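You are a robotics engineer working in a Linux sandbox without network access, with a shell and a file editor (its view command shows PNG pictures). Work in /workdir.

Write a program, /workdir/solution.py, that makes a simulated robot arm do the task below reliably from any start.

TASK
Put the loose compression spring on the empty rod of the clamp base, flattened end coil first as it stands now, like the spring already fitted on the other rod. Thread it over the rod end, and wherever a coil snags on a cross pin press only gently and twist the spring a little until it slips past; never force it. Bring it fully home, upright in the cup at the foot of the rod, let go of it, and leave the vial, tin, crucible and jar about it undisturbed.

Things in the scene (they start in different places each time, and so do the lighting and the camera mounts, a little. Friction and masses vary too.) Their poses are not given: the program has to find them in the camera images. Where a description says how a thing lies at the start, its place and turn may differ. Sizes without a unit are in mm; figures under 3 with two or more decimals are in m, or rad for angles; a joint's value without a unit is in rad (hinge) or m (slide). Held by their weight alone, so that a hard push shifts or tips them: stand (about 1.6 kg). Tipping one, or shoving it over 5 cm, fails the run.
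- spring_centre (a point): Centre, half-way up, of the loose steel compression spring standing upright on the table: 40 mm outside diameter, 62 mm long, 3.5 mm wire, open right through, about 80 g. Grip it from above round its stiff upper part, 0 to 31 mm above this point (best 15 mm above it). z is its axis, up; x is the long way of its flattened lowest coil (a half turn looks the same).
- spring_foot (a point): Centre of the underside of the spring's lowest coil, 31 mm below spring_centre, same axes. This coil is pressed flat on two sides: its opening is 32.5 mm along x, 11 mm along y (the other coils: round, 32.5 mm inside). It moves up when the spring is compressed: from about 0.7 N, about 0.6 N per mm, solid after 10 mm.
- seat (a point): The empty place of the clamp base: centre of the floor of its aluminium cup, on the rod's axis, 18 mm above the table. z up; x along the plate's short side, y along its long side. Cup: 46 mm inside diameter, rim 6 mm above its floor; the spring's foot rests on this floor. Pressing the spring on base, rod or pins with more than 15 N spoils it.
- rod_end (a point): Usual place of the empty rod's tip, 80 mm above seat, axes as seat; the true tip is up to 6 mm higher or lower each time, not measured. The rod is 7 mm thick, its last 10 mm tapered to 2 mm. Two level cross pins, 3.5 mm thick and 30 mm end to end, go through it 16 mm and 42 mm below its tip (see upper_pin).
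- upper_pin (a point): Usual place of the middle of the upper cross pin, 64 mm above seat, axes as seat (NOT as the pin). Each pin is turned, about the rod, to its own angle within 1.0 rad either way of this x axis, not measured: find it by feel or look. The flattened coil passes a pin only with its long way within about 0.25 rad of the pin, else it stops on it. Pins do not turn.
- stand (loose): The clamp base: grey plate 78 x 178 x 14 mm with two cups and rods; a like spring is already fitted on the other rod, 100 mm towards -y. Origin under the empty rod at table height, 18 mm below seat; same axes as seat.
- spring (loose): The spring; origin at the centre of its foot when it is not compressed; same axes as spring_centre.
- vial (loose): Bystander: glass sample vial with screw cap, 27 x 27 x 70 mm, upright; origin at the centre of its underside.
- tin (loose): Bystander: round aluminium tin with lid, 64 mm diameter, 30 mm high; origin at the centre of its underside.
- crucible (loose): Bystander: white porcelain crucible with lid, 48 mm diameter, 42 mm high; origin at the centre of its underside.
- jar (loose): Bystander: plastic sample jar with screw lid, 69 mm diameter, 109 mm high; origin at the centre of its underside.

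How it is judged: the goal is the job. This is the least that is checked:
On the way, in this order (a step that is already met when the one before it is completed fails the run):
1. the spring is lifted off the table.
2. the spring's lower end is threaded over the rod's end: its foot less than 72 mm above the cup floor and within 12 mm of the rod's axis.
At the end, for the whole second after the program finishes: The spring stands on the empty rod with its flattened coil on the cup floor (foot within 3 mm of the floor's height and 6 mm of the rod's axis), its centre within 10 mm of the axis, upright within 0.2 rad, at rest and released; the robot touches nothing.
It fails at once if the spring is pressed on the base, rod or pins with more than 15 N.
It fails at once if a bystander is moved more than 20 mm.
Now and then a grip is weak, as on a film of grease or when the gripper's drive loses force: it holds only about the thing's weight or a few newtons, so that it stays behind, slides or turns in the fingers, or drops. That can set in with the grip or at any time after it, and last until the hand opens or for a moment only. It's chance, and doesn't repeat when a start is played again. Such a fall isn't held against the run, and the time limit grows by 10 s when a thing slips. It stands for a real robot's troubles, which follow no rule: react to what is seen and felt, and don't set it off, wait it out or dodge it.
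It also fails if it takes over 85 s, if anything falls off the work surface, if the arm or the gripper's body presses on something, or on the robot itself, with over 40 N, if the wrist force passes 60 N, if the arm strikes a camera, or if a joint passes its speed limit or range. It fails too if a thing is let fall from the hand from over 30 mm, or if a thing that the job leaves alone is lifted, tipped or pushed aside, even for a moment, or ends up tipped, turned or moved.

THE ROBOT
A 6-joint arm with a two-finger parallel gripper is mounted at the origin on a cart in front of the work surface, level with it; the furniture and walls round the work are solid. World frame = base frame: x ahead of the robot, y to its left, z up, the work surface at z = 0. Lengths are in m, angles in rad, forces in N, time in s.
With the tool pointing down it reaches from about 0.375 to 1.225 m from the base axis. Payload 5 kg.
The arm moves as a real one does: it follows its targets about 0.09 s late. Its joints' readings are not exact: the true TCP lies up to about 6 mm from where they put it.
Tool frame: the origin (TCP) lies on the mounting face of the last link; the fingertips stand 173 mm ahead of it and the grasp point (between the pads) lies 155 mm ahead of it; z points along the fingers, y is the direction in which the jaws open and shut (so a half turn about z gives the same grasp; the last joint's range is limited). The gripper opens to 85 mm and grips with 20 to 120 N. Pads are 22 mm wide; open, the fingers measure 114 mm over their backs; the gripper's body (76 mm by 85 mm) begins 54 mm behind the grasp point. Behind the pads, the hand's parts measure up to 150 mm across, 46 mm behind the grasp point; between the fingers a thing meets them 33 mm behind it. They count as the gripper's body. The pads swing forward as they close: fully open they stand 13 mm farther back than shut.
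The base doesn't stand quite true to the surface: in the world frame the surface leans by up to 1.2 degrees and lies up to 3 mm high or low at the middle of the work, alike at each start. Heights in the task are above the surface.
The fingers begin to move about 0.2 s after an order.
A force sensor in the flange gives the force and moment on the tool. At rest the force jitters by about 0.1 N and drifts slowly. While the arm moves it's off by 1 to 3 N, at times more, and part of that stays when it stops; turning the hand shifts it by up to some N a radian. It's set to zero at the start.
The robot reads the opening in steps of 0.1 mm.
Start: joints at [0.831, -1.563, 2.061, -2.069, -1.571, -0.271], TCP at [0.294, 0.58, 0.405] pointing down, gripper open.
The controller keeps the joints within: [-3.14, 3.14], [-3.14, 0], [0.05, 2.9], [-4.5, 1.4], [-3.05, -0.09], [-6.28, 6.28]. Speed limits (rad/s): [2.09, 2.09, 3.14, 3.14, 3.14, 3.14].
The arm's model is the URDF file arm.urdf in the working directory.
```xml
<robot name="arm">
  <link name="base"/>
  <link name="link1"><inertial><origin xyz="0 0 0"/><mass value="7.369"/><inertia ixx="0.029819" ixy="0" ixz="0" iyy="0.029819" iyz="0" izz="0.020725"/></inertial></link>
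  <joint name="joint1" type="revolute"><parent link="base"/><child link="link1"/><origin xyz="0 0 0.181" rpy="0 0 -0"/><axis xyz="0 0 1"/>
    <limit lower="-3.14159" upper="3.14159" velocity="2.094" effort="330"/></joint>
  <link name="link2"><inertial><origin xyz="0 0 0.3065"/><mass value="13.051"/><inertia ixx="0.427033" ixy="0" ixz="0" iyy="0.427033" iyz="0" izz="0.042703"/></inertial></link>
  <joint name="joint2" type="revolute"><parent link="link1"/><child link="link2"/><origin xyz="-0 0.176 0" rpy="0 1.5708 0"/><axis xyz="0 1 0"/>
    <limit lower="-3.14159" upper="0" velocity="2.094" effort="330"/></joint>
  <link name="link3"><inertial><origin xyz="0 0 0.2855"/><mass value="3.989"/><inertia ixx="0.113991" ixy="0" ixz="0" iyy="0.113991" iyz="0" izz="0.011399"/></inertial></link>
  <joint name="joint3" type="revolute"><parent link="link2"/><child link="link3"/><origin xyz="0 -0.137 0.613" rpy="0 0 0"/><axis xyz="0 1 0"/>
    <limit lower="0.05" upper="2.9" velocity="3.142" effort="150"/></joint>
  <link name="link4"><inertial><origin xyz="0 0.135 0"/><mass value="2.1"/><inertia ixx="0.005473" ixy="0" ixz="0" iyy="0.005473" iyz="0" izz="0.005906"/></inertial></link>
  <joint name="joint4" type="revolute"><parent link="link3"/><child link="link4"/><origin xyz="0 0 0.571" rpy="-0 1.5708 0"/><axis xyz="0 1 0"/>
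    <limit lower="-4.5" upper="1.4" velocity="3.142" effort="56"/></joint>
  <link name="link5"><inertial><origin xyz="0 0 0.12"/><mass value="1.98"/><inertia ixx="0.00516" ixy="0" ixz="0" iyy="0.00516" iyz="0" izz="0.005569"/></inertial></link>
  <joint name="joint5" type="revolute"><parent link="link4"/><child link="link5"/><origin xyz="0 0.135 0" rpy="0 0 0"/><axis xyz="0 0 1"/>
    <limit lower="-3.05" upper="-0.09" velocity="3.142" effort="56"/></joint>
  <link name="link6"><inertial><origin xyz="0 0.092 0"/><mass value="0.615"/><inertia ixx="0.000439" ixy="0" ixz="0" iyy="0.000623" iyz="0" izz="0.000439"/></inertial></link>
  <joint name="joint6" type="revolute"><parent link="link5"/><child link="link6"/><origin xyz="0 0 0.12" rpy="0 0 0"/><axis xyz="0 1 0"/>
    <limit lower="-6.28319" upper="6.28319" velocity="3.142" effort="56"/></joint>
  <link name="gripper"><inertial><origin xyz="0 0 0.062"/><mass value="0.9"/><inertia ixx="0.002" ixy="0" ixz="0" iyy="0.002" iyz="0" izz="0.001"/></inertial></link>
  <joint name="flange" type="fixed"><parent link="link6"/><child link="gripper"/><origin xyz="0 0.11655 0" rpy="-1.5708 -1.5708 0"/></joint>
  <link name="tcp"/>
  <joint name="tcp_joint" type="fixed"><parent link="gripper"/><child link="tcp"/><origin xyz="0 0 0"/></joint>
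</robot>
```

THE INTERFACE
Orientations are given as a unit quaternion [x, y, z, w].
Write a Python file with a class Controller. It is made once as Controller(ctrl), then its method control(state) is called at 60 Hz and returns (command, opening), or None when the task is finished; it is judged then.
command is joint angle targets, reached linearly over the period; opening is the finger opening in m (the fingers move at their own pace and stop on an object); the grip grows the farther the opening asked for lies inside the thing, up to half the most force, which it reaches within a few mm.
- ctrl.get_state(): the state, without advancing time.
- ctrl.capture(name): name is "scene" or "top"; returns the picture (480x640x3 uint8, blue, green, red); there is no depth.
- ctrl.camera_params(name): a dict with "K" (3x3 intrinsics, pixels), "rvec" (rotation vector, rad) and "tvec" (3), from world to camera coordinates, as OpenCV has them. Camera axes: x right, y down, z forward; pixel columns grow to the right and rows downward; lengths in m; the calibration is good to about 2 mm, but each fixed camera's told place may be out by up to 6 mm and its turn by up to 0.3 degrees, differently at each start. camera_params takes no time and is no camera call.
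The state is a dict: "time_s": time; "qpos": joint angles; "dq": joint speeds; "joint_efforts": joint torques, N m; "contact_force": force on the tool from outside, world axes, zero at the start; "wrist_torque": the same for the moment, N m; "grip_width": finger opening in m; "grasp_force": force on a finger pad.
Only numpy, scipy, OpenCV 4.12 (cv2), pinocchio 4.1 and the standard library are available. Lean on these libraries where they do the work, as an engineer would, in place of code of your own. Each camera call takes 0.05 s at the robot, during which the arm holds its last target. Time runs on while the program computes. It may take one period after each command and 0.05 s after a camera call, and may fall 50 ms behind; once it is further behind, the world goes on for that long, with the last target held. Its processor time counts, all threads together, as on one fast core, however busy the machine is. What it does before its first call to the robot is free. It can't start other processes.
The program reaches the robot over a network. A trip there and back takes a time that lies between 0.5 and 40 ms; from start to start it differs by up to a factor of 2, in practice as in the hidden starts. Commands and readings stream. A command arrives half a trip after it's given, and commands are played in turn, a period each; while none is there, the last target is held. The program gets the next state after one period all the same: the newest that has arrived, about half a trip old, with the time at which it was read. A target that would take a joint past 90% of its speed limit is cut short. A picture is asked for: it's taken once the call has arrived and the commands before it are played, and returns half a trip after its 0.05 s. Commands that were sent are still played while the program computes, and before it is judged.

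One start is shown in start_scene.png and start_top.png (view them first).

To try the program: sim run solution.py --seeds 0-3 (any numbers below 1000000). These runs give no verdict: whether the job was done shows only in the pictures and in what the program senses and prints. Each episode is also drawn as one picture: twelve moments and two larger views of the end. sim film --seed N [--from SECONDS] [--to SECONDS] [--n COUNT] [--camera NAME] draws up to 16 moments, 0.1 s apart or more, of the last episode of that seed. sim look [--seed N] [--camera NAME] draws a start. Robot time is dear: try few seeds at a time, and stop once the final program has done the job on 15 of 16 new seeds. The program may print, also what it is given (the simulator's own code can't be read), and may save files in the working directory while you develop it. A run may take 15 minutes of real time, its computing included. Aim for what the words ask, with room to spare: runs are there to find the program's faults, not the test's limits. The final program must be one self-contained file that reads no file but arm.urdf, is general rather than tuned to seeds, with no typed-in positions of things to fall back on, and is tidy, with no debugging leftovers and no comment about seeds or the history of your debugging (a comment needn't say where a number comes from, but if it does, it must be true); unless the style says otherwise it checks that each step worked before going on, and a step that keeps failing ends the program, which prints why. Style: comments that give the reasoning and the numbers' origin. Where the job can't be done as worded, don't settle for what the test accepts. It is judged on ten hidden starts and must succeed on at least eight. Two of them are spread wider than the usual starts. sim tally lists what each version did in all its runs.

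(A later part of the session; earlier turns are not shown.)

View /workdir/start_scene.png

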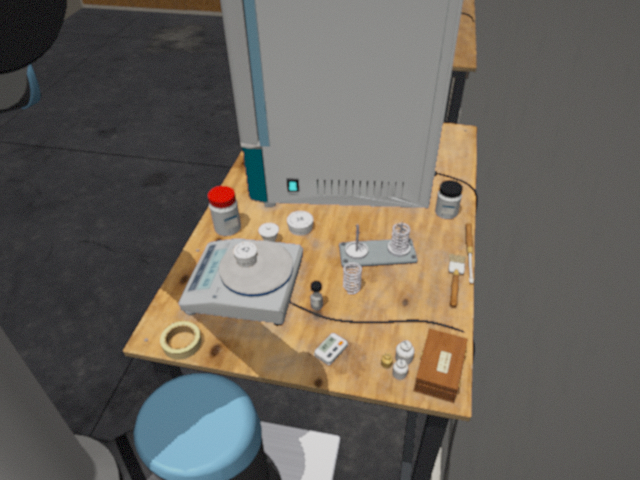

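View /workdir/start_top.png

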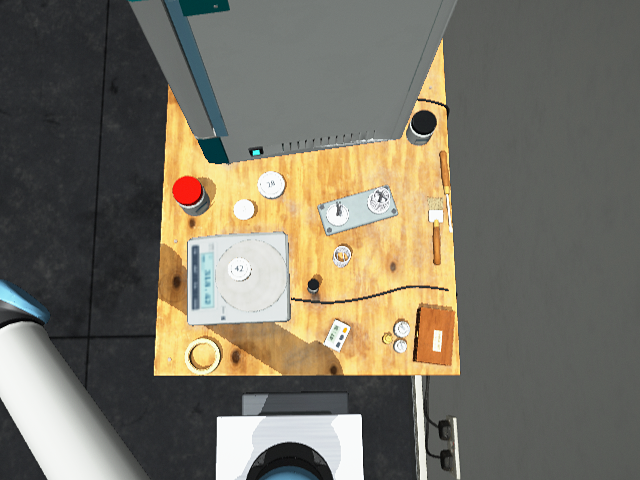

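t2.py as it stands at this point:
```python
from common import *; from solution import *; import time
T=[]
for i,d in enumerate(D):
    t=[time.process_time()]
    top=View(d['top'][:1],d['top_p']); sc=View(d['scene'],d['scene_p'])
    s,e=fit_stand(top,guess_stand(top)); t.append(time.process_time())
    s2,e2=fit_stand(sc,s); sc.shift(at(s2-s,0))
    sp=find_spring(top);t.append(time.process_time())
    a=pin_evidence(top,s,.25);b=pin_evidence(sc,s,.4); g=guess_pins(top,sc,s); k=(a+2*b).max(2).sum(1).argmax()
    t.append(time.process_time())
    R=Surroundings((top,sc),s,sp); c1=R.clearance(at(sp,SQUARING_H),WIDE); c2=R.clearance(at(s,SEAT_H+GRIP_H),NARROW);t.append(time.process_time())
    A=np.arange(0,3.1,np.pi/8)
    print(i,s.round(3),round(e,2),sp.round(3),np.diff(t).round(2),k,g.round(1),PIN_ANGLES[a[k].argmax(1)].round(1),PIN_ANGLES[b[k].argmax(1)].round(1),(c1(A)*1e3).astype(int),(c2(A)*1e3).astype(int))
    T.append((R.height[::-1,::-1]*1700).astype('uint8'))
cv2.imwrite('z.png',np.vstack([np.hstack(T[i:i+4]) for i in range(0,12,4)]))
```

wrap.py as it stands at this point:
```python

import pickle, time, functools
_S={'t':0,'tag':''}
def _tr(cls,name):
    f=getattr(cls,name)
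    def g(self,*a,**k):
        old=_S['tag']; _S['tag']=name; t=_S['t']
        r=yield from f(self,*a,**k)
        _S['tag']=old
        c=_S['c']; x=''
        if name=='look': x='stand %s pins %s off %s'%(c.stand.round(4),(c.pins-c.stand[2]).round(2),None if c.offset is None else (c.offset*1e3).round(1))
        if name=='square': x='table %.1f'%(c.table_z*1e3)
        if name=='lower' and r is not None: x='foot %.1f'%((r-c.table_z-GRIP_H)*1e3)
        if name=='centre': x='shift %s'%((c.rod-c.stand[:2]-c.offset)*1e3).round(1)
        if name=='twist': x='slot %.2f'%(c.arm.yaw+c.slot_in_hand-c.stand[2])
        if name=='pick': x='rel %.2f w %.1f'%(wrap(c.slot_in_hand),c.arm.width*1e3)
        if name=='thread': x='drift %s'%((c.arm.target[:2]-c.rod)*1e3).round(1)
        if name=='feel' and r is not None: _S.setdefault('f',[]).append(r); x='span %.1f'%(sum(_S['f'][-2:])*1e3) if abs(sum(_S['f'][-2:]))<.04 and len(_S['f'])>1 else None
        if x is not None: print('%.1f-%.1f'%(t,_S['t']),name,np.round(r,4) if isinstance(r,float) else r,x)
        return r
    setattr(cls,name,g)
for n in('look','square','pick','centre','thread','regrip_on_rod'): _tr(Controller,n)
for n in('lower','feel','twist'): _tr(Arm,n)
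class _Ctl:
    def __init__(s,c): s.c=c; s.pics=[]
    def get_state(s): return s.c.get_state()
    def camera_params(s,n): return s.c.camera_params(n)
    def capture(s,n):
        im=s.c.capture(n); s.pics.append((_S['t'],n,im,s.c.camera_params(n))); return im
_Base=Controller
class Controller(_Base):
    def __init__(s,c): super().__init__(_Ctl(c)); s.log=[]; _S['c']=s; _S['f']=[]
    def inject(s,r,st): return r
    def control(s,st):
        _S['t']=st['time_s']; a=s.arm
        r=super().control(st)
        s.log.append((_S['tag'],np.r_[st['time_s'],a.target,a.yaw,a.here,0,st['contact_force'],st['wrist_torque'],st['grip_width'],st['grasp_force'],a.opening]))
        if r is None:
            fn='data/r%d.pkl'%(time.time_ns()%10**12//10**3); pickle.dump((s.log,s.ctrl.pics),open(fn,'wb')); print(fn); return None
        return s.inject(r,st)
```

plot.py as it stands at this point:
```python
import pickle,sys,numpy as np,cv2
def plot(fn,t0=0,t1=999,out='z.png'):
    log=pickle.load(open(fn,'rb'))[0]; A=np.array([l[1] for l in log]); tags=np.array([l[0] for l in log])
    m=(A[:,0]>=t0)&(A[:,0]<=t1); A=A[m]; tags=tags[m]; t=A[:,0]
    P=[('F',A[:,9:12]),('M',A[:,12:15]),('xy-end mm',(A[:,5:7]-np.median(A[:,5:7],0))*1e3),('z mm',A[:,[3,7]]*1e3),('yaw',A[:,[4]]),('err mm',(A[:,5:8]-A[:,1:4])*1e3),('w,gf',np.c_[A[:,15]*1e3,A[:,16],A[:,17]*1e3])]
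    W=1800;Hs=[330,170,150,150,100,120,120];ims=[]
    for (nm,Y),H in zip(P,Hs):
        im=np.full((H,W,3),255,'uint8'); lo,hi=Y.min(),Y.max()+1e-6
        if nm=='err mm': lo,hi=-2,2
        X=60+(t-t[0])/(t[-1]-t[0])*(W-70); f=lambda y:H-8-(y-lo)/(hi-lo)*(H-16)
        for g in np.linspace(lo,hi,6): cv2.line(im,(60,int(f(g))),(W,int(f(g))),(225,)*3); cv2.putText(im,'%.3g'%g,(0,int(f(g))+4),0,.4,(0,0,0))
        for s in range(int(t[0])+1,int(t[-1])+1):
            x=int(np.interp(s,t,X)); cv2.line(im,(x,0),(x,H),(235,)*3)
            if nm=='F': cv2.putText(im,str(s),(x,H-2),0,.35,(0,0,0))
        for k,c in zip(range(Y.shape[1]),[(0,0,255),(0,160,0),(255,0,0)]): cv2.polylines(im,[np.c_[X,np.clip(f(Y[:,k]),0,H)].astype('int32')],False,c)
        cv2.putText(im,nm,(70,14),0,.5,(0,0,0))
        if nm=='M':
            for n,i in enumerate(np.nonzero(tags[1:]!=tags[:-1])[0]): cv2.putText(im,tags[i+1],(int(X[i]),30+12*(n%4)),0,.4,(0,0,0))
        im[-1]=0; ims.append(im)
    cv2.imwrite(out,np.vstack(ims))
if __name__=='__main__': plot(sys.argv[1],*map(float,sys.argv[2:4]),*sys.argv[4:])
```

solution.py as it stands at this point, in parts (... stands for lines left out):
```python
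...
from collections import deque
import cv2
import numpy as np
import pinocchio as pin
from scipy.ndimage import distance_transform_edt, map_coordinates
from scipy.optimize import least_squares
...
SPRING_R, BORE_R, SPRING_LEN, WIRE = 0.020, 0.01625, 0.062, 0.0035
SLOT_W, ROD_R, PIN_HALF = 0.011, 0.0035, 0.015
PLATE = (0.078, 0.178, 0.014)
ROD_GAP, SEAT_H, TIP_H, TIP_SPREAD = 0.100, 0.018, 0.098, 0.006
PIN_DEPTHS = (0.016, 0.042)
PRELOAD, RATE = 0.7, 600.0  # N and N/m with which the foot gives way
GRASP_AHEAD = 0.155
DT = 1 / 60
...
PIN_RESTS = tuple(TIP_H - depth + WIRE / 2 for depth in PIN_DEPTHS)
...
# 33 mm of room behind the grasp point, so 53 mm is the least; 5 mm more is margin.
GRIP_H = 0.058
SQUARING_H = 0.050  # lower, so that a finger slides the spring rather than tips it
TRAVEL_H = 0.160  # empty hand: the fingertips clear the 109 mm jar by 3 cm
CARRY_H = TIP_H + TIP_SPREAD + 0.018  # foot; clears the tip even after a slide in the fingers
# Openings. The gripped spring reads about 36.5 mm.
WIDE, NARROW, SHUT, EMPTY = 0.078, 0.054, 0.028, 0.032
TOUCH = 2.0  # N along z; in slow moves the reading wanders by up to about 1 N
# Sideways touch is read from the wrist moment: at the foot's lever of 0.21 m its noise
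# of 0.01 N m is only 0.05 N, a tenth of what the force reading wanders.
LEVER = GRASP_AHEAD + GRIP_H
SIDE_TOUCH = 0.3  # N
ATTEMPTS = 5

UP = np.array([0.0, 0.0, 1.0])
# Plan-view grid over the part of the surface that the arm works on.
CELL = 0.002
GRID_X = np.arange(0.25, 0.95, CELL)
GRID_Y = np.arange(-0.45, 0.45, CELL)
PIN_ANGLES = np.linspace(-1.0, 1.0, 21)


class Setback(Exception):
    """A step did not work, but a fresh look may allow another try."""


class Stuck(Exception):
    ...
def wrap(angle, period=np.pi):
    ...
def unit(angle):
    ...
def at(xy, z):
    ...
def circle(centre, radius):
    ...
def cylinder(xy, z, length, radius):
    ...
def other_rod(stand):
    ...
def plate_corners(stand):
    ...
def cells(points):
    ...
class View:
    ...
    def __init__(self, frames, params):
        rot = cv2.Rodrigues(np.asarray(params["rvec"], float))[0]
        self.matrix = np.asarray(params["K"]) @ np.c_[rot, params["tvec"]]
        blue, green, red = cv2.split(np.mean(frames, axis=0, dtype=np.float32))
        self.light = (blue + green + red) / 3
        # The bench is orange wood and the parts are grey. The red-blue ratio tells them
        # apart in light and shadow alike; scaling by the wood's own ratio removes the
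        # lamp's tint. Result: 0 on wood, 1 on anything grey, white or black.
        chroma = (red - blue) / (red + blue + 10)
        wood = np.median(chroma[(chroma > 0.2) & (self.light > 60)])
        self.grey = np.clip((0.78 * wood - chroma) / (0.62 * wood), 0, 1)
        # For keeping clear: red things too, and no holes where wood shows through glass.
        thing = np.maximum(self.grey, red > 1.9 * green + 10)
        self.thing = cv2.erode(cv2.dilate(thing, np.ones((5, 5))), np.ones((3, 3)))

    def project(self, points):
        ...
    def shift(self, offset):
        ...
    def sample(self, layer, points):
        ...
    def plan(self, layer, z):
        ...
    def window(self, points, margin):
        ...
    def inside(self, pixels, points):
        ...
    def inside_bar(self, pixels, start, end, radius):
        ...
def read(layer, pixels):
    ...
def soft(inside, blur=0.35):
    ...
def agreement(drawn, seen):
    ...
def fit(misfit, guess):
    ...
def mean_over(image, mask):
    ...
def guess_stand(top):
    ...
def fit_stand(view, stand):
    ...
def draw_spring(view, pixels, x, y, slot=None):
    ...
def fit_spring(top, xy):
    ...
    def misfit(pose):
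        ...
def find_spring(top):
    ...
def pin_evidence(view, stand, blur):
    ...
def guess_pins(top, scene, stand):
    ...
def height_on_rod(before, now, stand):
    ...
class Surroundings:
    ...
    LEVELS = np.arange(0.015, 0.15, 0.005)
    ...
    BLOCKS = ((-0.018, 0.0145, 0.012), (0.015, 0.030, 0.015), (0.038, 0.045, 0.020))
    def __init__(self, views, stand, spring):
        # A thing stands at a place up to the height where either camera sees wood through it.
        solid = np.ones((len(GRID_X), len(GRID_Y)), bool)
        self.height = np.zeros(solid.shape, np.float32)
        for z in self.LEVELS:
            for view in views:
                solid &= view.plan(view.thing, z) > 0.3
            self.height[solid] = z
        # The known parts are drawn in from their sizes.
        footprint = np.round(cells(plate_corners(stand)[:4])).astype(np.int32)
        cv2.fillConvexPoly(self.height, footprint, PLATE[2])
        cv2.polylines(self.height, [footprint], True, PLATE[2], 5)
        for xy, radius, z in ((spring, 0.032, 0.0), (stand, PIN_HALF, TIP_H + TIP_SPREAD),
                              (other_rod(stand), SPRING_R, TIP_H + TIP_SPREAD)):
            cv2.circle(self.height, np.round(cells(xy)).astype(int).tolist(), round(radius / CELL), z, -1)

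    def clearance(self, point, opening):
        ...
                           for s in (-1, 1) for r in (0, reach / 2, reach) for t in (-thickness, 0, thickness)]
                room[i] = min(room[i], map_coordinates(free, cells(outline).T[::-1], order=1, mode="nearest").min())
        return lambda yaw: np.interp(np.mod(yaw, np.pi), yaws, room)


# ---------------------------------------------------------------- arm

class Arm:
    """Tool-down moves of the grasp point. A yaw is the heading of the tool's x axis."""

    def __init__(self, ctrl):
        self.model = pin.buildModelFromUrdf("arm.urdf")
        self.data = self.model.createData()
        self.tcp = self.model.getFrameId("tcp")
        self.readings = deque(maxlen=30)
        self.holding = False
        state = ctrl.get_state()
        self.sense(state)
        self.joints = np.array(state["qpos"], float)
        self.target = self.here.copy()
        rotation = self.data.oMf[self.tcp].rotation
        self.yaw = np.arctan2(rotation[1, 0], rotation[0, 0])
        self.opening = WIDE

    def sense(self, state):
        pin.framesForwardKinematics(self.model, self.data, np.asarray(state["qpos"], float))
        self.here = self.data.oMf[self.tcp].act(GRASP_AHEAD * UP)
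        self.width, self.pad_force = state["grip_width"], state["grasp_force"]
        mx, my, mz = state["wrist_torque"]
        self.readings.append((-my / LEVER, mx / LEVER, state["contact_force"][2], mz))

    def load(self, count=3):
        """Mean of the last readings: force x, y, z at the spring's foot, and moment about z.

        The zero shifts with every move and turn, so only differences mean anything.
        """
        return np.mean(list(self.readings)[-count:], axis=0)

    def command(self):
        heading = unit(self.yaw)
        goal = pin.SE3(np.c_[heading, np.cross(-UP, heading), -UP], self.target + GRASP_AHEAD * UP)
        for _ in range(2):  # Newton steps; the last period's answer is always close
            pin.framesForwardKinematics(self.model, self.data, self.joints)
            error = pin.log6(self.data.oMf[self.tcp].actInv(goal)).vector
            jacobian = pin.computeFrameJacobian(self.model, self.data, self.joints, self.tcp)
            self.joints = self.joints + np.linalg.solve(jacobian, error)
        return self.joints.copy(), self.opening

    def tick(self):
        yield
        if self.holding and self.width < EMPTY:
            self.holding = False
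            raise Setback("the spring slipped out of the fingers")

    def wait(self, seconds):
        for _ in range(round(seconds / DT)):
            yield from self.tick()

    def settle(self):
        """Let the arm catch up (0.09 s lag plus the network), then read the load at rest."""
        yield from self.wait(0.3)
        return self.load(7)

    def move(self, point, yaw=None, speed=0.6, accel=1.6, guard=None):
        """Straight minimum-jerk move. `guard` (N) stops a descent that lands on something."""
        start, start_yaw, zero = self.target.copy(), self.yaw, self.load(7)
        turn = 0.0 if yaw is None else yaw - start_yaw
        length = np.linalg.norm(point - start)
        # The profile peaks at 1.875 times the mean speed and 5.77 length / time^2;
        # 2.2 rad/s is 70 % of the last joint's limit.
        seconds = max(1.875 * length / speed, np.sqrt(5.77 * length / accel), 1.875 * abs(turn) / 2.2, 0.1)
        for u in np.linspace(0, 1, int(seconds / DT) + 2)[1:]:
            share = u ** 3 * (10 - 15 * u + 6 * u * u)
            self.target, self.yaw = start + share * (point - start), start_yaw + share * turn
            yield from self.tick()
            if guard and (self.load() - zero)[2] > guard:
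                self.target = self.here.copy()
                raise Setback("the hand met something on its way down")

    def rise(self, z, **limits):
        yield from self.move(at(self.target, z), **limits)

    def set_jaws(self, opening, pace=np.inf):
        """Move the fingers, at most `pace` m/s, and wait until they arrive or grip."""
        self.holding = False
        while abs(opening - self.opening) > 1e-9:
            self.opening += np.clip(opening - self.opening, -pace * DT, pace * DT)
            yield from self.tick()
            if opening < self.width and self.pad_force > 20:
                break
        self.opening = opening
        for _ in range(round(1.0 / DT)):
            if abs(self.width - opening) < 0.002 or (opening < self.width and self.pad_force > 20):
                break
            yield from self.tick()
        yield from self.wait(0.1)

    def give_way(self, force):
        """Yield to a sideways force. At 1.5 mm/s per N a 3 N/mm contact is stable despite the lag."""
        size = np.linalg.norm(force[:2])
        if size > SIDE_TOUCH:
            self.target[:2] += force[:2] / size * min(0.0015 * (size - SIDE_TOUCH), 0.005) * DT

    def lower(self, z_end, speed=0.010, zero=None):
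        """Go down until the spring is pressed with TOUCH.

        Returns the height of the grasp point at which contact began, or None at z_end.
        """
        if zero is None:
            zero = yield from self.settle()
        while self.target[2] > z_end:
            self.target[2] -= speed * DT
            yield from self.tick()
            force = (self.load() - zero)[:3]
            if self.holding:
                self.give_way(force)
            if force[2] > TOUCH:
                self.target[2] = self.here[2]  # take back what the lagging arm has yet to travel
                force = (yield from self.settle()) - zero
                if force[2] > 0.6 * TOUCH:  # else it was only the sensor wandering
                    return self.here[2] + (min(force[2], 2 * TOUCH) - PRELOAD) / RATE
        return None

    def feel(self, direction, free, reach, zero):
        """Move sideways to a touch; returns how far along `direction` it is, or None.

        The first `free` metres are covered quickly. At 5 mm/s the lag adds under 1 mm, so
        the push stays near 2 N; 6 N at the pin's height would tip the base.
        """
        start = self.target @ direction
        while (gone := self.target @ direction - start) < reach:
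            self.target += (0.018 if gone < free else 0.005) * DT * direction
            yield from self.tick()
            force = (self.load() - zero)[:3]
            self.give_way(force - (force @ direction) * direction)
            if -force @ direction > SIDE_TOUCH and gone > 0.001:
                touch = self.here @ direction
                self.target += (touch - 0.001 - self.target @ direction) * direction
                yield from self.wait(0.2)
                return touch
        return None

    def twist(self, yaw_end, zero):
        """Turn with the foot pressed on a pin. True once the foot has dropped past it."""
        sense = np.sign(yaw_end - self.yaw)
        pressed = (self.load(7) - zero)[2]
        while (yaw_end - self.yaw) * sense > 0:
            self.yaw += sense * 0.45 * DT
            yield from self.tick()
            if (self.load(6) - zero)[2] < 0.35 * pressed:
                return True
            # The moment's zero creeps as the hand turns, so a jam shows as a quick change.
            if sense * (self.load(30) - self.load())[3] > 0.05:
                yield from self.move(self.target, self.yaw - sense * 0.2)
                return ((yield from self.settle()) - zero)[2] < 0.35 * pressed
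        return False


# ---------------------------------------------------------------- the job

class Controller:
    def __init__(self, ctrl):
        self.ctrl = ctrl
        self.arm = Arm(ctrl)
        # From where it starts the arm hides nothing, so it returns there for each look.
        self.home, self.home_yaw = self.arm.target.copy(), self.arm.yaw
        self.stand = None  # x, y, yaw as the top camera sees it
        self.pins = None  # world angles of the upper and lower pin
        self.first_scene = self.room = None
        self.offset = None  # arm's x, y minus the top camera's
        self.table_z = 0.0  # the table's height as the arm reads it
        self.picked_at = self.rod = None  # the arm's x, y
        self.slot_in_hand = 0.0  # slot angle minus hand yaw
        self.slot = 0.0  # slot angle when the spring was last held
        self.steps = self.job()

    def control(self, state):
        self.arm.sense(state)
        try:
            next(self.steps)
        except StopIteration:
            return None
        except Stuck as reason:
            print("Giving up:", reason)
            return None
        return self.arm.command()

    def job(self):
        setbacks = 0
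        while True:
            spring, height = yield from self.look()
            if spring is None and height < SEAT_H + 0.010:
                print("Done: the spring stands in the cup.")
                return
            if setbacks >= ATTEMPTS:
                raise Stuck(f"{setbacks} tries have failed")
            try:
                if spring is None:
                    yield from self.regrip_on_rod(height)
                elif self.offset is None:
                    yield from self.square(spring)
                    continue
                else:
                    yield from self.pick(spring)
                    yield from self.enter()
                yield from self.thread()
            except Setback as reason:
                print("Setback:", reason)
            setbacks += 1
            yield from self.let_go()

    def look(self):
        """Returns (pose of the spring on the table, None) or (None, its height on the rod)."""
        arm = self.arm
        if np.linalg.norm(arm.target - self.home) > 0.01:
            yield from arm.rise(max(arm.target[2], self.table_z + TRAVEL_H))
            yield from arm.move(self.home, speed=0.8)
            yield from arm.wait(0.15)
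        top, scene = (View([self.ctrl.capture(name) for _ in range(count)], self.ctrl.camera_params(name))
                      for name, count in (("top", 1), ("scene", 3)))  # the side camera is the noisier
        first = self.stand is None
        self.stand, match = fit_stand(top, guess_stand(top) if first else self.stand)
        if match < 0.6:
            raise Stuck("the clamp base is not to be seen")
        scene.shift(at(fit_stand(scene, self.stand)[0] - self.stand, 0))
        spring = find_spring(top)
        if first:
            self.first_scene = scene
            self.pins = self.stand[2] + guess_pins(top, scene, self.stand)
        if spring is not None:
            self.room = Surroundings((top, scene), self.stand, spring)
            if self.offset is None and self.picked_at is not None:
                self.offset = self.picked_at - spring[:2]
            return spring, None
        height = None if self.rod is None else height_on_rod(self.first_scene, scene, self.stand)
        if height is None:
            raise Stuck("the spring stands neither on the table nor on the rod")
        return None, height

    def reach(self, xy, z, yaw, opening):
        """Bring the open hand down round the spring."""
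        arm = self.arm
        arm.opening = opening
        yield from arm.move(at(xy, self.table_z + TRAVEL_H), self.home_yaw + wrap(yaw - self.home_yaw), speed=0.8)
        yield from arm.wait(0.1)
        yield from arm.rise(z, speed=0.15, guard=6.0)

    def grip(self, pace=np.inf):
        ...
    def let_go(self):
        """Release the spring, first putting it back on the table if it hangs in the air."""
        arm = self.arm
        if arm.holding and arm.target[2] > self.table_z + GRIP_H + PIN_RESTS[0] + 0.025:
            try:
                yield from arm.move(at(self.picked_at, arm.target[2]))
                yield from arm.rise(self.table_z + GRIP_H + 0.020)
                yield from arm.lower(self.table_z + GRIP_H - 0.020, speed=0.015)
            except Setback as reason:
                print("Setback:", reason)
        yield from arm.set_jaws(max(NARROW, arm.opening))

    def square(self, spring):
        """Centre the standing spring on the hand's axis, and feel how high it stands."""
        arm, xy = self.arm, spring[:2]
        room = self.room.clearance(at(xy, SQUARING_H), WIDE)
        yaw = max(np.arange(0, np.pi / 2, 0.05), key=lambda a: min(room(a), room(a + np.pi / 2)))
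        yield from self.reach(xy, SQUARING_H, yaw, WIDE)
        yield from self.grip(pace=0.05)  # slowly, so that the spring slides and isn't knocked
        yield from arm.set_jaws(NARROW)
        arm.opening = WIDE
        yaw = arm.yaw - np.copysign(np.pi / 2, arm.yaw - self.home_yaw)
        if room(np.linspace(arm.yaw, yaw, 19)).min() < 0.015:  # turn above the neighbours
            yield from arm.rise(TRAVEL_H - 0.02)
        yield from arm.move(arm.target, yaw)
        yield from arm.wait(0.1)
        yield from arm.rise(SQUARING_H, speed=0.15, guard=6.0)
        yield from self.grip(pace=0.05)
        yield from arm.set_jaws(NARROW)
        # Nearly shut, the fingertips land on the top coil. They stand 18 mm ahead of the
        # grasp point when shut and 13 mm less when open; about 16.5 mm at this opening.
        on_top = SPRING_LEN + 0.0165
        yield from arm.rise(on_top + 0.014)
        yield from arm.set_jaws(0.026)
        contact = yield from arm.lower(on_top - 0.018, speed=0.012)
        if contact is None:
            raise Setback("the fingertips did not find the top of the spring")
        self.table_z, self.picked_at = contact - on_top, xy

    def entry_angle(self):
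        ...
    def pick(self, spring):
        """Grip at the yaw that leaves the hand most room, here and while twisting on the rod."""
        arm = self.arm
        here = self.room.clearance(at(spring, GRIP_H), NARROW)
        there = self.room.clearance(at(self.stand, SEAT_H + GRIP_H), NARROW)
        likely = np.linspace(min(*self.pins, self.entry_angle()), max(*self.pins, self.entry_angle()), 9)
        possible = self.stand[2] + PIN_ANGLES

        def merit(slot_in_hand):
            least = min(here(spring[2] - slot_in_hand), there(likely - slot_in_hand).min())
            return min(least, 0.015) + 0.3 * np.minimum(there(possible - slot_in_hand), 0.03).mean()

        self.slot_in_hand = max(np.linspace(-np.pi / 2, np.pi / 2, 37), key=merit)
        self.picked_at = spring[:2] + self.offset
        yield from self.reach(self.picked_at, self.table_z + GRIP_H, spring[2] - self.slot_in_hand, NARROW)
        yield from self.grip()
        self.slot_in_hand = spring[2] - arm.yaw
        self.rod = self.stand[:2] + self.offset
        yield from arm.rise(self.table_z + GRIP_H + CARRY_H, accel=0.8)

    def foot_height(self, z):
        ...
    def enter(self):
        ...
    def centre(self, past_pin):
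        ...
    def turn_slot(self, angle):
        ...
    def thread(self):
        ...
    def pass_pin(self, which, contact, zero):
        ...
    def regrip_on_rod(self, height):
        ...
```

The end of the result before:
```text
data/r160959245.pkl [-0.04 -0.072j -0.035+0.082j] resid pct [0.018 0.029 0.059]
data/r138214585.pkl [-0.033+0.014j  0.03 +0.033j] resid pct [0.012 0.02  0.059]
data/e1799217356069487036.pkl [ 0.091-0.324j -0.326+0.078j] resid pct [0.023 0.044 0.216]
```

```bash
cd /workdir; python3 - <<'E'
s=open('solution.py').read()
def rep(a,b):
    global s
    assert s.count(a)==1,a
    s=s.replace(a,b)
rep('''TOUCH = 2.0  # N along z; in slow moves the reading wanders by up to about 1 N
''','''TOUCH = 3.0  # N along z: twice what the reading wanders in slow moves, a fifth of the limit
''')
rep('''# of 0.01 N m is only 0.05 N, a tenth of what the force reading wanders.
LEVER = GRASP_AHEAD + GRIP_H
SIDE_TOUCH = 0.3  # N
''','''# of 0.02 N m is only 0.1 N, far less than that of the force reading.
LEVER = GRASP_AHEAD + GRIP_H
SIDE_TOUCH = 0.5  # N
FIRM_GRIP = 40.0  # N on a pad; a sound grip reads 60
''')
rep('''UP = np.array([0.0, 0.0, 1.0])
''','''UP = np.array([0.0, 0.0, 1.0])
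# All positions here are in the frame of the work surface, so that hand and rod are
# parallel. Its lean is the same at every start; these slopes were fitted to the heights at
# which trial runs felt the table and the cup. It is turned about the middle of the work.
LEAN = pin.rpy.rpyToMatrix(-0.012, 0.014, 0.0)
SURFACE = pin.SE3(LEAN, (np.eye(3) - LEAN) @ [0.55, -0.1, 0.0])
''')
rep('''np.c_[rot, params["tvec"]]
''','''np.c_[rot, params["tvec"]] @ SURFACE.homogeneous
''')
rep('''        # The known parts are drawn in from their sizes.
''','''        # Cables lie flat; what is under 14 mm wide only seems tall against its neighbours.
        self.height = cv2.morphologyEx(self.height, cv2.MORPH_OPEN, np.ones((7, 7)))
        # The known parts are drawn in from their sizes.
''')
a=s.index('class Arm:'); b=s.index('# ---------------------------------------------------------------- the job')
s=s[:a]+'''class Arm:
    """Tool-down moves of the grasp point. A yaw is the heading of the tool's x axis."""

    def __init__(self, ctrl):
        self.model = pin.buildModelFromUrdf("arm.urdf")
        self.data = self.model.createData()
        self.tcp = self.model.getFrameId("tcp")
        # A load is (force x, y, z at the spring's foot, moment about z).
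        self.readings = deque(maxlen=30)
        self.zero, self.zero_samples = np.zeros(4), 1
        self.tool_bias = 0j  # sideways offset (x + iy) that turns with the hand
        self.holding = False
        state = ctrl.get_state()
        self.sense(state)
        self.joints = np.array(state["qpos"], float)
        self.target, self.yaw, self.opening = self.here.copy(), np.angle(self.heading), WIDE

    def sense(self, state):
        pin.framesForwardKinematics(self.model, self.data, np.asarray(state["qpos"], float))
        tool = SURFACE.actInv(self.data.oMf[self.tcp])
        self.here, self.heading = tool.act(GRASP_AHEAD * UP), complex(*tool.rotation[:2, 0])
        self.width, self.pad_force = state["grip_width"], state["grasp_force"]
        mx, my, mz = state["wrist_torque"]
        side = complex(-my, mx) / LEVER - self.tool_bias * self.heading
        self.readings.append((side.real, side.imag, state["contact_force"][2], mz))

    def load(self, count=3):
        """Mean load over the last `count` periods, against the last tare."""
        return np.mean(list(self.readings)[-count:], axis=0) - self.zero

    def tare(self):
        """Zero the load. Only for when nothing touches, or letting go would read as a push."""
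        load = yield from self.settle()
        self.zero, self.zero_samples = self.zero + load, 7

    def track_zero(self):
        """The z force wanders by about 0.5 N; while it shows no contact, average it over 1.5 s."""
        if abs(self.load()[2]) < 0.4 * TOUCH:
            self.zero_samples = min(self.zero_samples + 1, 90)
            self.zero[2] += self.load(1)[2] / self.zero_samples

    def solve(self, joints, point, yaw):
        """Inverse kinematics by two Newton steps from nearby joint angles."""
        rotation = np.c_[unit(yaw), np.cross(-UP, unit(yaw)), -UP]
        goal = SURFACE * pin.SE3(rotation, point + GRASP_AHEAD * UP)
        for _ in range(2):
            pin.framesForwardKinematics(self.model, self.data, joints)
            error = pin.log6(self.data.oMf[self.tcp].actInv(goal)).vector
            jacobian = pin.computeFrameJacobian(self.model, self.data, joints, self.tcp)
            joints = joints + np.linalg.solve(jacobian, error)
        return joints

    def command(self):
        self.joints = self.solve(self.joints, self.target, self.yaw)
        return self.joints.copy(), self.opening

    def tick(self):
        yield
        if self.holding and self.width < EMPTY:
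            self.holding = False
            raise Setback("the spring slipped out of the fingers")

    def wait(self, seconds):
        for _ in range(round(seconds / DT)):
            yield from self.tick()

    def settle(self):
        """Let the arm catch up (0.09 s lag plus the network), then read the load at rest."""
        yield from self.wait(0.35)
        return self.load(8)

    def move(self, point, yaw=None, speed=0.8, accel=1.6, guard=None):
        """Straight minimum-jerk move. `guard` (N) stops a descent that lands on something."""
        start, start_yaw, load = self.target.copy(), self.yaw, self.load(7)
        turn = 0.0 if yaw is None else yaw - start_yaw

        def path(steps):
            for u in np.linspace(0, 1, steps + 1)[1:]:
                share = u ** 3 * (10 - 15 * u + 6 * u * u)
                yield start + share * (point - start), start_yaw + share * turn

        # The profile peaks at 1.875 times the mean speed and at 5.77 length / time^2.
        # Joints are kept to 70 % of their speed limits.
        length = np.linalg.norm(point - start)
        joints = [self.solve(self.joints, start, start_yaw)]
        for pose in path(10):
            joints.append(self.solve(joints[-1], *pose))
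        seconds = max(1.875 * length / speed, np.sqrt(5.77 * length / accel),
                      10 * np.max(np.abs(np.diff(joints, axis=0)) / (0.7 * self.model.velocityLimit)))
        for self.target, self.yaw in path(int(seconds / DT) + 1):
            yield from self.tick()
            if guard and (self.load() - load)[2] > guard:
                self.target = self.here.copy()
                raise Setback("the hand met something on its way down")

    def rise(self, z, **limits):
        yield from self.move(at(self.target, z), **limits)

    def turn_free(self, yaw):
        """Turn well away from the present yaw, learning the sensor offset that turns along."""
        before = yield from self.settle()
        heading = self.heading
        yield from self.move(self.target, yaw)
        change = (yield from self.settle()) - before
        self.tool_bias += complex(*change[:2]) / (self.heading - heading)

    def set_jaws(self, opening, pace=np.inf):
        """Move the fingers, at most `pace` m/s, until they arrive or press on something."""
        self.holding = False
        closing = opening < self.width
        for _ in range(round(2.0 / DT)):
            self.opening += np.clip(opening - self.opening, -pace * DT, pace * DT)
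            yield from self.tick()
            if abs(self.width - opening) < 0.002 or (closing and self.pad_force > FIRM_GRIP):
                break
        self.opening = opening
        yield from self.wait(0.1)

    def give_way(self, force, slack=0.7 * SIDE_TOUCH):
        """Yield to a sideways force. At 1.5 mm/s per N a 3 N/mm contact is stable despite the lag."""
        size = np.linalg.norm(force[:2])
        if size > slack:
            self.target[:2] += force[:2] / size * min(0.0015 * (size - slack), 0.005) * DT

    def lower(self, z_end, speed=0.010):
        """Go down until the spring is pressed with TOUCH, and stay there.

        Returns the height of the grasp point at which contact began, or None at z_end.
        """
        while self.target[2] > z_end:
            self.target[2] -= speed * DT
            yield from self.tick()
            self.track_zero()
            if self.holding:
                self.give_way(self.load())
            if self.load()[2] > TOUCH:
                self.target[2] = self.here[2]  # take back what the lagging arm has yet to travel
                force = (yield from self.settle())[2]
                if force > 0.6 * TOUCH:  # else it was only a passing rub
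                    return self.here[2] + (min((force + TOUCH) / 2, 2 * TOUCH) - PRELOAD) / RATE
        return None

    def feel(self, direction, free, reach):
        """Move sideways to a touch; returns how far along `direction` it began, or None.

        The first `free` metres are covered quickly. At 5 mm/s the lag adds under 1 mm, so
        the push stays under 3 N; 6 N at the pin's height would tip the base.
        """
        start, last_light = self.target @ direction, self.here @ direction
        while (gone := self.target @ direction - start) < reach:
            self.target += (0.018 if gone < free else 0.005) * DT * direction
            yield from self.tick()
            self.track_zero()
            force = self.load()[:3]
            push, place = -force @ direction, self.here @ direction
            self.give_way(force + push * direction)
            if push < SIDE_TOUCH / 2:
                last_light = place
            elif push > SIDE_TOUCH and gone > 0.001:
                # The contact can be as soft as 0.2 N/mm, so trace the ramp back to zero.
                touch = place - min(2 * (place - last_light), 0.003)
                self.target += (place - self.target @ direction) * direction
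                yield from self.move(self.target + (touch - 0.0005 - place) * direction, accel=0.3)
                yield from self.wait(0.1)
                return touch
        return None

    def twist(self, yaw_end):
        """Turn with the foot pressed on a pin. True once the foot has dropped past it."""
        sense = np.sign(yaw_end - self.yaw)
        while (yaw_end - self.yaw) * sense > 0:
            self.yaw += sense * 0.45 * DT
            yield from self.tick()
            self.give_way(self.load(), slack=0.5 * TOUCH)  # less than this is friction on the pin
            if self.load(6)[2] < TOUCH / 3:
                return True
            # The moment's zero creeps as the hand turns, so a jam shows as a quick change.
            if sense * (self.load(30) - self.load())[3] > 0.05:
                yield from self.move(self.target, self.yaw - sense * 0.2)
                return (yield from self.settle())[2] < TOUCH / 3
        return False


'''+s[b:]
rep('yield from arm.move(self.home, speed=0.8)','yield from arm.move(self.home)')
rep('self.home_yaw + wrap(yaw - self.home_yaw), speed=0.8)','self.home_yaw + wrap(yaw - self.home_yaw))')
rep('''        if arm.holding and arm.target[2] > self.table_z + GRIP_H + PIN_RESTS[0] + 0.025:
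            try:
                yield from arm.move(at(self.picked_at, arm.target[2]))
                yield from arm.rise(self.table_z + GRIP_H + 0.020)
                yield from arm.lower(self.table_z + GRIP_H - 0.020, speed=0.015)
''','''        if arm.holding and not self.threaded:
            try:
                yield from arm.move(at(self.picked_at, arm.target[2]), accel=0.8)
                # A spring that has slid in the fingers hangs up to 18 mm lower.
                yield from arm.rise(min(arm.target[2], self.hand_z(0.018)), accel=0.8, guard=6.0)
                yield from arm.tare()
                yield from arm.lower(self.hand_z(-0.012), speed=0.015)
''')
rep('''        yield from arm.move(arm.target, yaw)
        yield from arm.wait(0.1)
''','''        yield from arm.turn_free(yaw)
''')
rep('''        contact = yield from arm.lower(on_top - 0.018, speed=0.012)
''','''        yield from arm.tare()
        contact = yield from arm.lower(on_top - 0.018, speed=0.012)
''')
rep("arm.rise(on_top + 0.014)","arm.rise(on_top + 0.012)")
rep('''        self.slot = 0.0 ''','''        self.threaded = False  # whether the rod is through the held spring
        self.slot = 0.0 ''')
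rep('''                    yield from self.regrip_on_rod(height)
''','''                    yield from self.regrip_on_rod(height)
''')
a=s.index("        yield from self.reach(self.picked_at, self.table_z + GRIP_H")
s=s[:a]+'''        self.rod, self.threaded = self.stand[:2] + self.offset, False
        yield from self.reach(self.picked_at, self.hand_z(0), spring[2] - self.slot_in_hand, NARROW)
        yield from self.grip()
        self.slot_in_hand = spring[2] - arm.yaw
        # A short lift first: if the grip is too weak, the spring lands on its foot.
        for height in (0.006, CARRY_H):
            yield from arm.rise(self.hand_z(height), accel=0.8)
            yield from arm.wait(0.2)
            if arm.pad_force < FIRM_GRIP:
                raise Setback(f"the grip is weak ({arm.pad_force:.0f} N)")

    def hand_z(self, foot):
        """Height of the grasp point with the held spring's foot this high above the table."""
        return self.table_z + GRIP_H + foot

    def enter(self):
        """Get the rod into the slot and centre the spring on it."""
        arm = self.arm
        self.slot = self.entry_angle()
        yaw = arm.yaw + wrap(self.slot - self.slot_in_hand - arm.yaw)
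        self.slot_in_hand = self.slot - yaw
        # The tip has 4.5 mm of room each way across the slot, 15 mm along it.
        for aside in (0.0, 0.005, -0.005):
            yield from arm.move(at(self.rod, self.hand_z(CARRY_H)) + aside * unit(self.slot + np.pi / 2), yaw, accel=0.8)
            yield from arm.tare()
            contact = yield from arm.lower(self.hand_z(PIN_RESTS[1] + TIP_SPREAD + 0.003), speed=0.014)
            if contact is None:  # through the upper pin already, which only a centred spring does
                break
            yield from arm.rise(contact + 0.002, accel=0.3)
            yield from arm.wait(0.2)
            if (yield from self.centre()):
                break
            yield from arm.rise(self.hand_z(CARRY_H), speed=0.08)
        else:
            raise Setback("the rod was not felt inside the slot")
        self.threaded = True

    def centre(self):
        """Centre between the walls that the rod meets across and along the slot."""
        arm = self.arm
        for angle, width in ((self.slot + np.pi / 2, SLOT_W), (self.slot, 2 * BORE_R)):
            direction, start, play = unit(angle), arm.target.copy(), width - 2 * ROD_R
            far = yield from arm.feel(direction, play / 2 - 0.005, play / 2 + 0.009)
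            near = None if far is None else (yield from arm.feel(-direction, play - 0.004, play + 0.009))
            # No wall: the foot is on the tip. Too little play: the rod is beside the slot.
            if near is None or far + near < 0.6 * play:
                yield from arm.move(start, speed=0.03)
                return False
            yield from arm.move(arm.target + ((far - near) / 2 - arm.target @ direction) * direction, accel=0.2)
            yield from arm.wait(0.15)
        self.rod = arm.target[:2].copy()
        return True

    def thread(self):
        """Go down the rod, twisting past each pin that stops the foot, to the cup's floor."""
        arm = self.arm
        # Half-way between the pins the slot turns freely, wherever the tip is in its range.
        between = self.hand_z(np.mean(PIN_RESTS) - WIRE)
        which = int(arm.target[2] < between)  # the pin that comes next
        for _ in range(7):
            contact = yield from arm.lower(self.hand_z(SEAT_H - 0.012) if which else between)
            if contact is None and which == 0:
                self.slot, which = self.pins[1], 1
                yield from arm.move(arm.target, self.slot - self.slot_in_hand)
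                yield from arm.wait(0.15)
            elif contact is None:
                raise Setback("the cup's floor was not felt; the spring has slid up in the fingers")
            elif contact < self.hand_z((SEAT_H + PIN_RESTS[1]) / 2):
                yield from arm.rise(contact)  # unload it, so that it doesn't jump when let go
                return
            else:
                yield from self.pass_pin(which)
                if which == 0:
                    between = contact - (PIN_DEPTHS[1] - PIN_DEPTHS[0]) / 2 - WIRE
        raise Setback("the spring keeps snagging")

    def pass_pin(self, which):
        """Twist the pressed spring towards the pin as it was seen, then the other way."""
        arm = self.arm
        towards = self.pins[which] - self.slot
        if abs(towards) < 0.1:  # it isn't where it seemed to be: try the wider side first
            towards = self.stand[2] - self.slot
        for sense in (np.copysign(1, towards), -np.copysign(1, towards)):
            end = self.stand[2] + sense * PIN_ANGLES[-1]
            if (end - self.slot) * sense <= 0:
                continue
            passed = yield from arm.twist(end - self.slot_in_hand)
            if passed:  # it drops at the edge of the 0.25 rad window; go on towards the middle
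                yield from arm.move(arm.target, arm.yaw + sense * 0.07)
            self.slot = arm.yaw + self.slot_in_hand
            if passed:
                self.pins[which] = self.slot
                return
        raise Setback("twisting did not get the foot past the pin")

    def regrip_on_rod(self, height):
        """Take hold again of a spring that was left resting on a pin."""
        arm = self.arm
        which = int(height < np.mean(PIN_RESTS))
        # It can only lean about the pin it rests on, and jaws square to that pin right it.
        yield from self.reach(self.rod, self.hand_z(height), self.pins[which], WIDE)
        yield from arm.tare()
        yield from self.grip(pace=0.05)
        self.slot_in_hand, self.threaded = self.slot - arm.yaw, True
'''
open('solution.py','w').write(s)
w=open('wrap.py').read()
w=w.replace("st['grasp_force'],a.opening]","st['grasp_force'],a.opening,a.load(1),st['joint_efforts'],st['qpos']]")
w=w.replace("        if r is None:\n","        if r is None or (st['time_s']>84 and not _S.get('saved')):\n            _S['saved']=1\n").replace("print(fn); return None\n","print(fn)\n        if r is None: return None\n")
open('wrap.py','w').write(w)
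p=open('plot.py').read()
p=p.replace("('F',A[:,9:12]),('M',A[:,12:15])","('F',A[:,18:21]),('M',A[:,21:22])").replace("(A[:,5:7]-np.median(A[:,5:7],0))*1e3","np.clip((A[:,5:7]-np.median(A[:,5:7],0))*1e3,-15,15)")
open('plot.py','w').write(p)
E
export OMP_NUM_THREADS=1 OPENBLAS_NUM_THREADS=1; python3 t2.py | cut -c1-200; cat solution.py wrap.py > dbg.py; time sim run dbg.py --seeds 2,4,9,11
```

```text
0 [ 0.573 -0.161 -0.094] 0.96 [ 0.56  -0.069  0.339] [1.21 0.64 0.22 0.51] 2 [0.8 0.3] [0.8 0.3] [0.7 0.2] [-7 -9 -7 10 39 52 37 12] [22 24 41 60 66 53 32 20]
1 [ 0.636 -0.144  0.329] 0.95 [ 0.525 -0.09   0.475] [0.79 0.5  0.22 0.41] 0 [-0.1  0.6] [-0.1  0.6] [-0.2  0.6] [ 9  8 20 24 28 51 44 18] [21 22 23 40 52 51 54 33]
2 [ 0.671 -0.132 -0.057] 0.97 [ 0.428 -0.121  1.096] [0.65 0.39 0.16 0.38] 2 [ 0.4 -0.6] [ 0.5 -0.6] [ 0.4 -0.7] [ 7  7  7  6  9  7  8 14] [23 24 39 26 25 24 21 22]
3 [ 0.614 -0.098  0.165] 0.96 [ 0.495 -0.215  1.618] [0.73 0.53 0.22 0.41] 0 [-0.1 -0.1] [-0.1 -0.1] [ 0.  -0.1] [88 89 69 39 30 30 46 67] [20 20 29 49 44 18 14 12]
4 [ 0.689 -0.081 -0.065] 0.94 [ 0.527 -0.147  2.705] [0.74 0.37 0.12 0.22] 1 [-0.2  0.6] [-0.2  0.6] [-0.2  0.5] [60 40 35 25 27 38 68 68] [ 24  23   3 -11 -15 -14  -8   6]
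5 [ 0.63  -0.146  0.03 ] 0.93 [ 0.507 -0.251  0.587] [0.56 0.41 0.16 0.3 ] 0 [-0.2 -0.2] [-0.2 -0.2] [-0.1  0.1] [45 46 49 25 23 23 47 50] [23 22 36 56 60 59 39 24]
6 [ 0.684 -0.034  0.076] 0.95 [ 0.544 -0.187  0.616] [0.56 0.39 0.12 0.23] 3 [0.3 0.3] [0.3 0.4] [0.2 0.1] [28 16  9  8 11 23 27 40] [24 21 10 -2 -5 -7  1 16]
7 [ 0.569 -0.158  0.001] 0.95 [ 0.386 -0.188  1.591] [0.57 0.36 0.2  0.39] 0 [ 0.7 -1. ] [ 0.8 -1. ] [ 0.7 -1. ] [20 13  7  7 11  9  7  8] [23 22 37 57 69 58 38 23]
8 [ 0.578 -0.123  0.256] 0.94 [ 0.449 -0.186  1.251] [0.68 0.37 0.12 0.21] 2 [-0.2 -0.1] [-0.2 -0.1] [-0.2 -0.2] [43 50 37 37 38 44 43 42] [22 22 26 46 49 38 37 30]
9 [ 0.695 -0.09   0.249] 0.95 [ 0.447 -0.225  1.709] [0.58 0.35 0.13 0.22] 2 [0.8 0.7] [0.8 0.7] [0.8 0.7] [24 12  7  7 10 19 32 36] [17 15 14  0  0 -4  5 11]
10 [ 0.699 -0.148 -0.035] 0.94 [ 0.547 -0.123  0.165] [0.55 0.36 0.13 0.25] 1 [-0.8  0.4] [-0.8  0.4] [-0.7  0.3] [41 42 49 37 37 39 60 56] [23 20  7 -5 -7 -9 -4 13]
11 [ 0.69  -0.123 -0.086] 0.95 [ 0.394 -0.225  0.356] [0.56 0.39 0.12 0.21] 0 [ 0.9 -0.9] [ 0.9 -0.9] [ 0.8 -1. ] [38 52 37 20  2  1  3 20] [ 23  17   7  -6  -9 -11  -3  13]
seed 2: ran (52.38 s, 1.58 s of it while the program computed)
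  peaks (forces smoothed over 0.04 s; joint_speed as a share of its limit): {'wrist_N': 3.15, 'joint_speed': 0.71}
  printed:
    0.0-0.0 look (array([ 0.42781237, -0.12054394,  1.09689101]), None) stand [ 0.6714 -0.1316 -0.0574] pins [ 0.4 -0.6] off None
    13.2-14.9 lower 0.0795 foot 21.5
    0.0-14.9 square None table 1.0
    14.9-17.9 look (array([ 0.43217885, -0.12213363,  1.06786078]), None) stand [ 0.6714 -0.1316 -0.0576] pins [ 0.4 -0.6] off [-4.4  1.6]
    17.9-24.2 pick None rel 1.31 w 36.6
    25.9-29.6 lower 0.1397 foot 80.7
    31.4-32.5 feel -0.0098 span 4.3
    34.5-36.8 feel -0.6656 span 25.4
    30.1-37.5 centre True shift [-0.7  2.1]
    37.5-38.6 lower 0.1398 foot 80.8
    38.6-39.3 twist True slot 0.14
    39.3-40.6 lower None 
    41.4-47.3 lower 0.073 foot 14.0
    37.5-47.4 thread None drift [0.1 0.4]
    47.8-50.4 look (None, np.float64(0.016)) stand [ 0.6714 -0.1316 -0.0577] pins [ 0.21 -0.6 ] off [-4.4  1.6]
    Done: the spring stands in the cup.
    data/r737863712.pkl
seed 4: ran (49.43 s, 1.82 s of it while the program computed)
  peaks (forces smoothed over 0.04 s; joint_speed as a share of its limit): {'wrist_N': 9.16, 'joint_speed': 0.73}
  printed:
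    0.0-0.0 look (array([ 0.52721352, -0.14748269,  2.70535284]), None) stand [ 0.6892 -0.0814 -0.0647] pins [-0.2  0.6] off None
    11.2-12.9 lower 0.0797 foot 21.7
    0.0-12.9 square None table 1.2
    12.9-15.7 look (array([ 0.51938526, -0.14970291,  2.71131602]), None) stand [ 0.6892 -0.0814 -0.065 ] pins [-0.2  0.6] off [7.8 2.2]
    15.7-22.1 pick None rel 0.00 w 36.5
    23.6-27.0 lower 0.1434 foot 84.2
    28.7-29.9 feel 0.272 span 4.0
    31.4-33.1 feel -0.6346 span 21.8
    27.5-33.8 centre True shift [-1.6  1.6]
    33.8-34.8 lower 0.1444 foot 85.2
    34.8-35.9 twist True slot -0.17
    36.0-37.3 lower None 
    38.1-44.2 lower 0.0754 foot 16.2
    33.8-44.3 thread None drift [-0.1  0.2]
    44.8-47.3 look (None, np.float64(0.013999999999999999)) stand [ 0.6892 -0.0814 -0.0649] pins [-0.24  0.6 ] off [7.8 2.2]
    Done: the spring stands in the cup.
    data/r738486764.pkl
seed 9: ran (50.8 s, 1.65 s of it while the program computed)
  peaks (forces smoothed over 0.04 s; joint_speed as a share of its limit): {'wrist_N': 2.75, 'joint_speed': 0.73}
  printed:
    0.0-0.0 look (array([ 0.44657127, -0.22454281,  1.70911694]), None) stand [ 0.6948 -0.0896  0.2489] pins [0.8 0.7] off None
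    13.3-14.9 lower 0.0808 foot 22.8
    0.0-14.9 square None table 2.3
    14.9-18.2 look (array([ 0.45213355, -0.22596761,  1.66025393]), None) stand [ 0.6948 -0.0896  0.2489] pins [0.8 0.7] off [-5.6  1.4]
    18.2-24.9 pick None rel 1.31 w 36.6
    26.7-30.0 lower 0.147 foot 86.6
    31.8-33.0 feel 0.4069 span 4.2
    34.4-36.0 feel -0.5497 span 22.0
    30.5-36.7 centre True shift [-3.2  1. ]
    36.7-37.7 lower 0.1474 foot 87.1
    37.7-38.2 twist True slot 0.48
    38.3-39.6 lower None 
    39.9-45.8 lower 0.0798 foot 19.5
    36.7-45.9 thread None drift [-0.   0.1]
    46.4-48.9 look (None, np.float64(0.011999999999999999)) stand [ 0.6948 -0.0896  0.2487] pins [0.55 0.7 ] off [-5.6  1.4]
    Done: the spring stands in the cup.
    data/r731742659.pkl
seed 11: ran (53.38 s, 2.23 s of it while the program computed)
  peaks (forces smoothed over 0.04 s; joint_speed as a share of its limit): {'wrist_N': 3.79, 'joint_speed': 0.73}
  printed:
    0.0-0.0 look (array([ 0.39410903, -0.22524661,  0.3554653 ]), None) stand [ 0.69   -0.1229 -0.0856] pins [ 0.9 -0.9] off None
    12.5-14.2 lower 0.0796 foot 21.6
    0.0-14.2 square None table 1.1
    14.2-17.8 look (array([ 0.38487486, -0.22854228,  0.31144765]), None) stand [ 0.69   -0.1229 -0.0856] pins [ 0.9 -0.9] off [9.2 3.3]
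    17.8-24.6 pick None rel -0.26 w 36.6
    26.5-30.3 lower 0.1379 foot 78.8
    32.1-33.2 feel 0.2977 span 4.2
    35.5-37.8 feel -0.631 span 25.4
    30.9-38.5 centre True shift [-0.7  2.5]
    38.5-39.4 lower 0.1394 foot 80.4
    39.4-40.0 twist True slot 0.62
    40.1-41.4 lower None 
    42.8-48.2 lower 0.0774 foot 18.3
    38.5-48.3 thread None drift [-0.  0.]
    48.8-51.4 look (None, np.float64(0.013999999999999999)) stand [ 0.69   -0.1229 -0.0858] pins [ 0.69 -0.9 ] off [9.2 3.3]
    Done: the spring stands in the cup.
    data/r707977149.pkl
seed 2 drawn, picture: /workdir/pics/film_22_2.png
seed 4 drawn, picture: /workdir/pics/film_22_4.png
seed 9 drawn, picture: /workdir/pics/film_22_9.png
seed 11 drawn, picture: /workdir/pics/film_22_11.png
4 run

real	4m22.563s
user	0m0.035s
sys	0m0.004s
```

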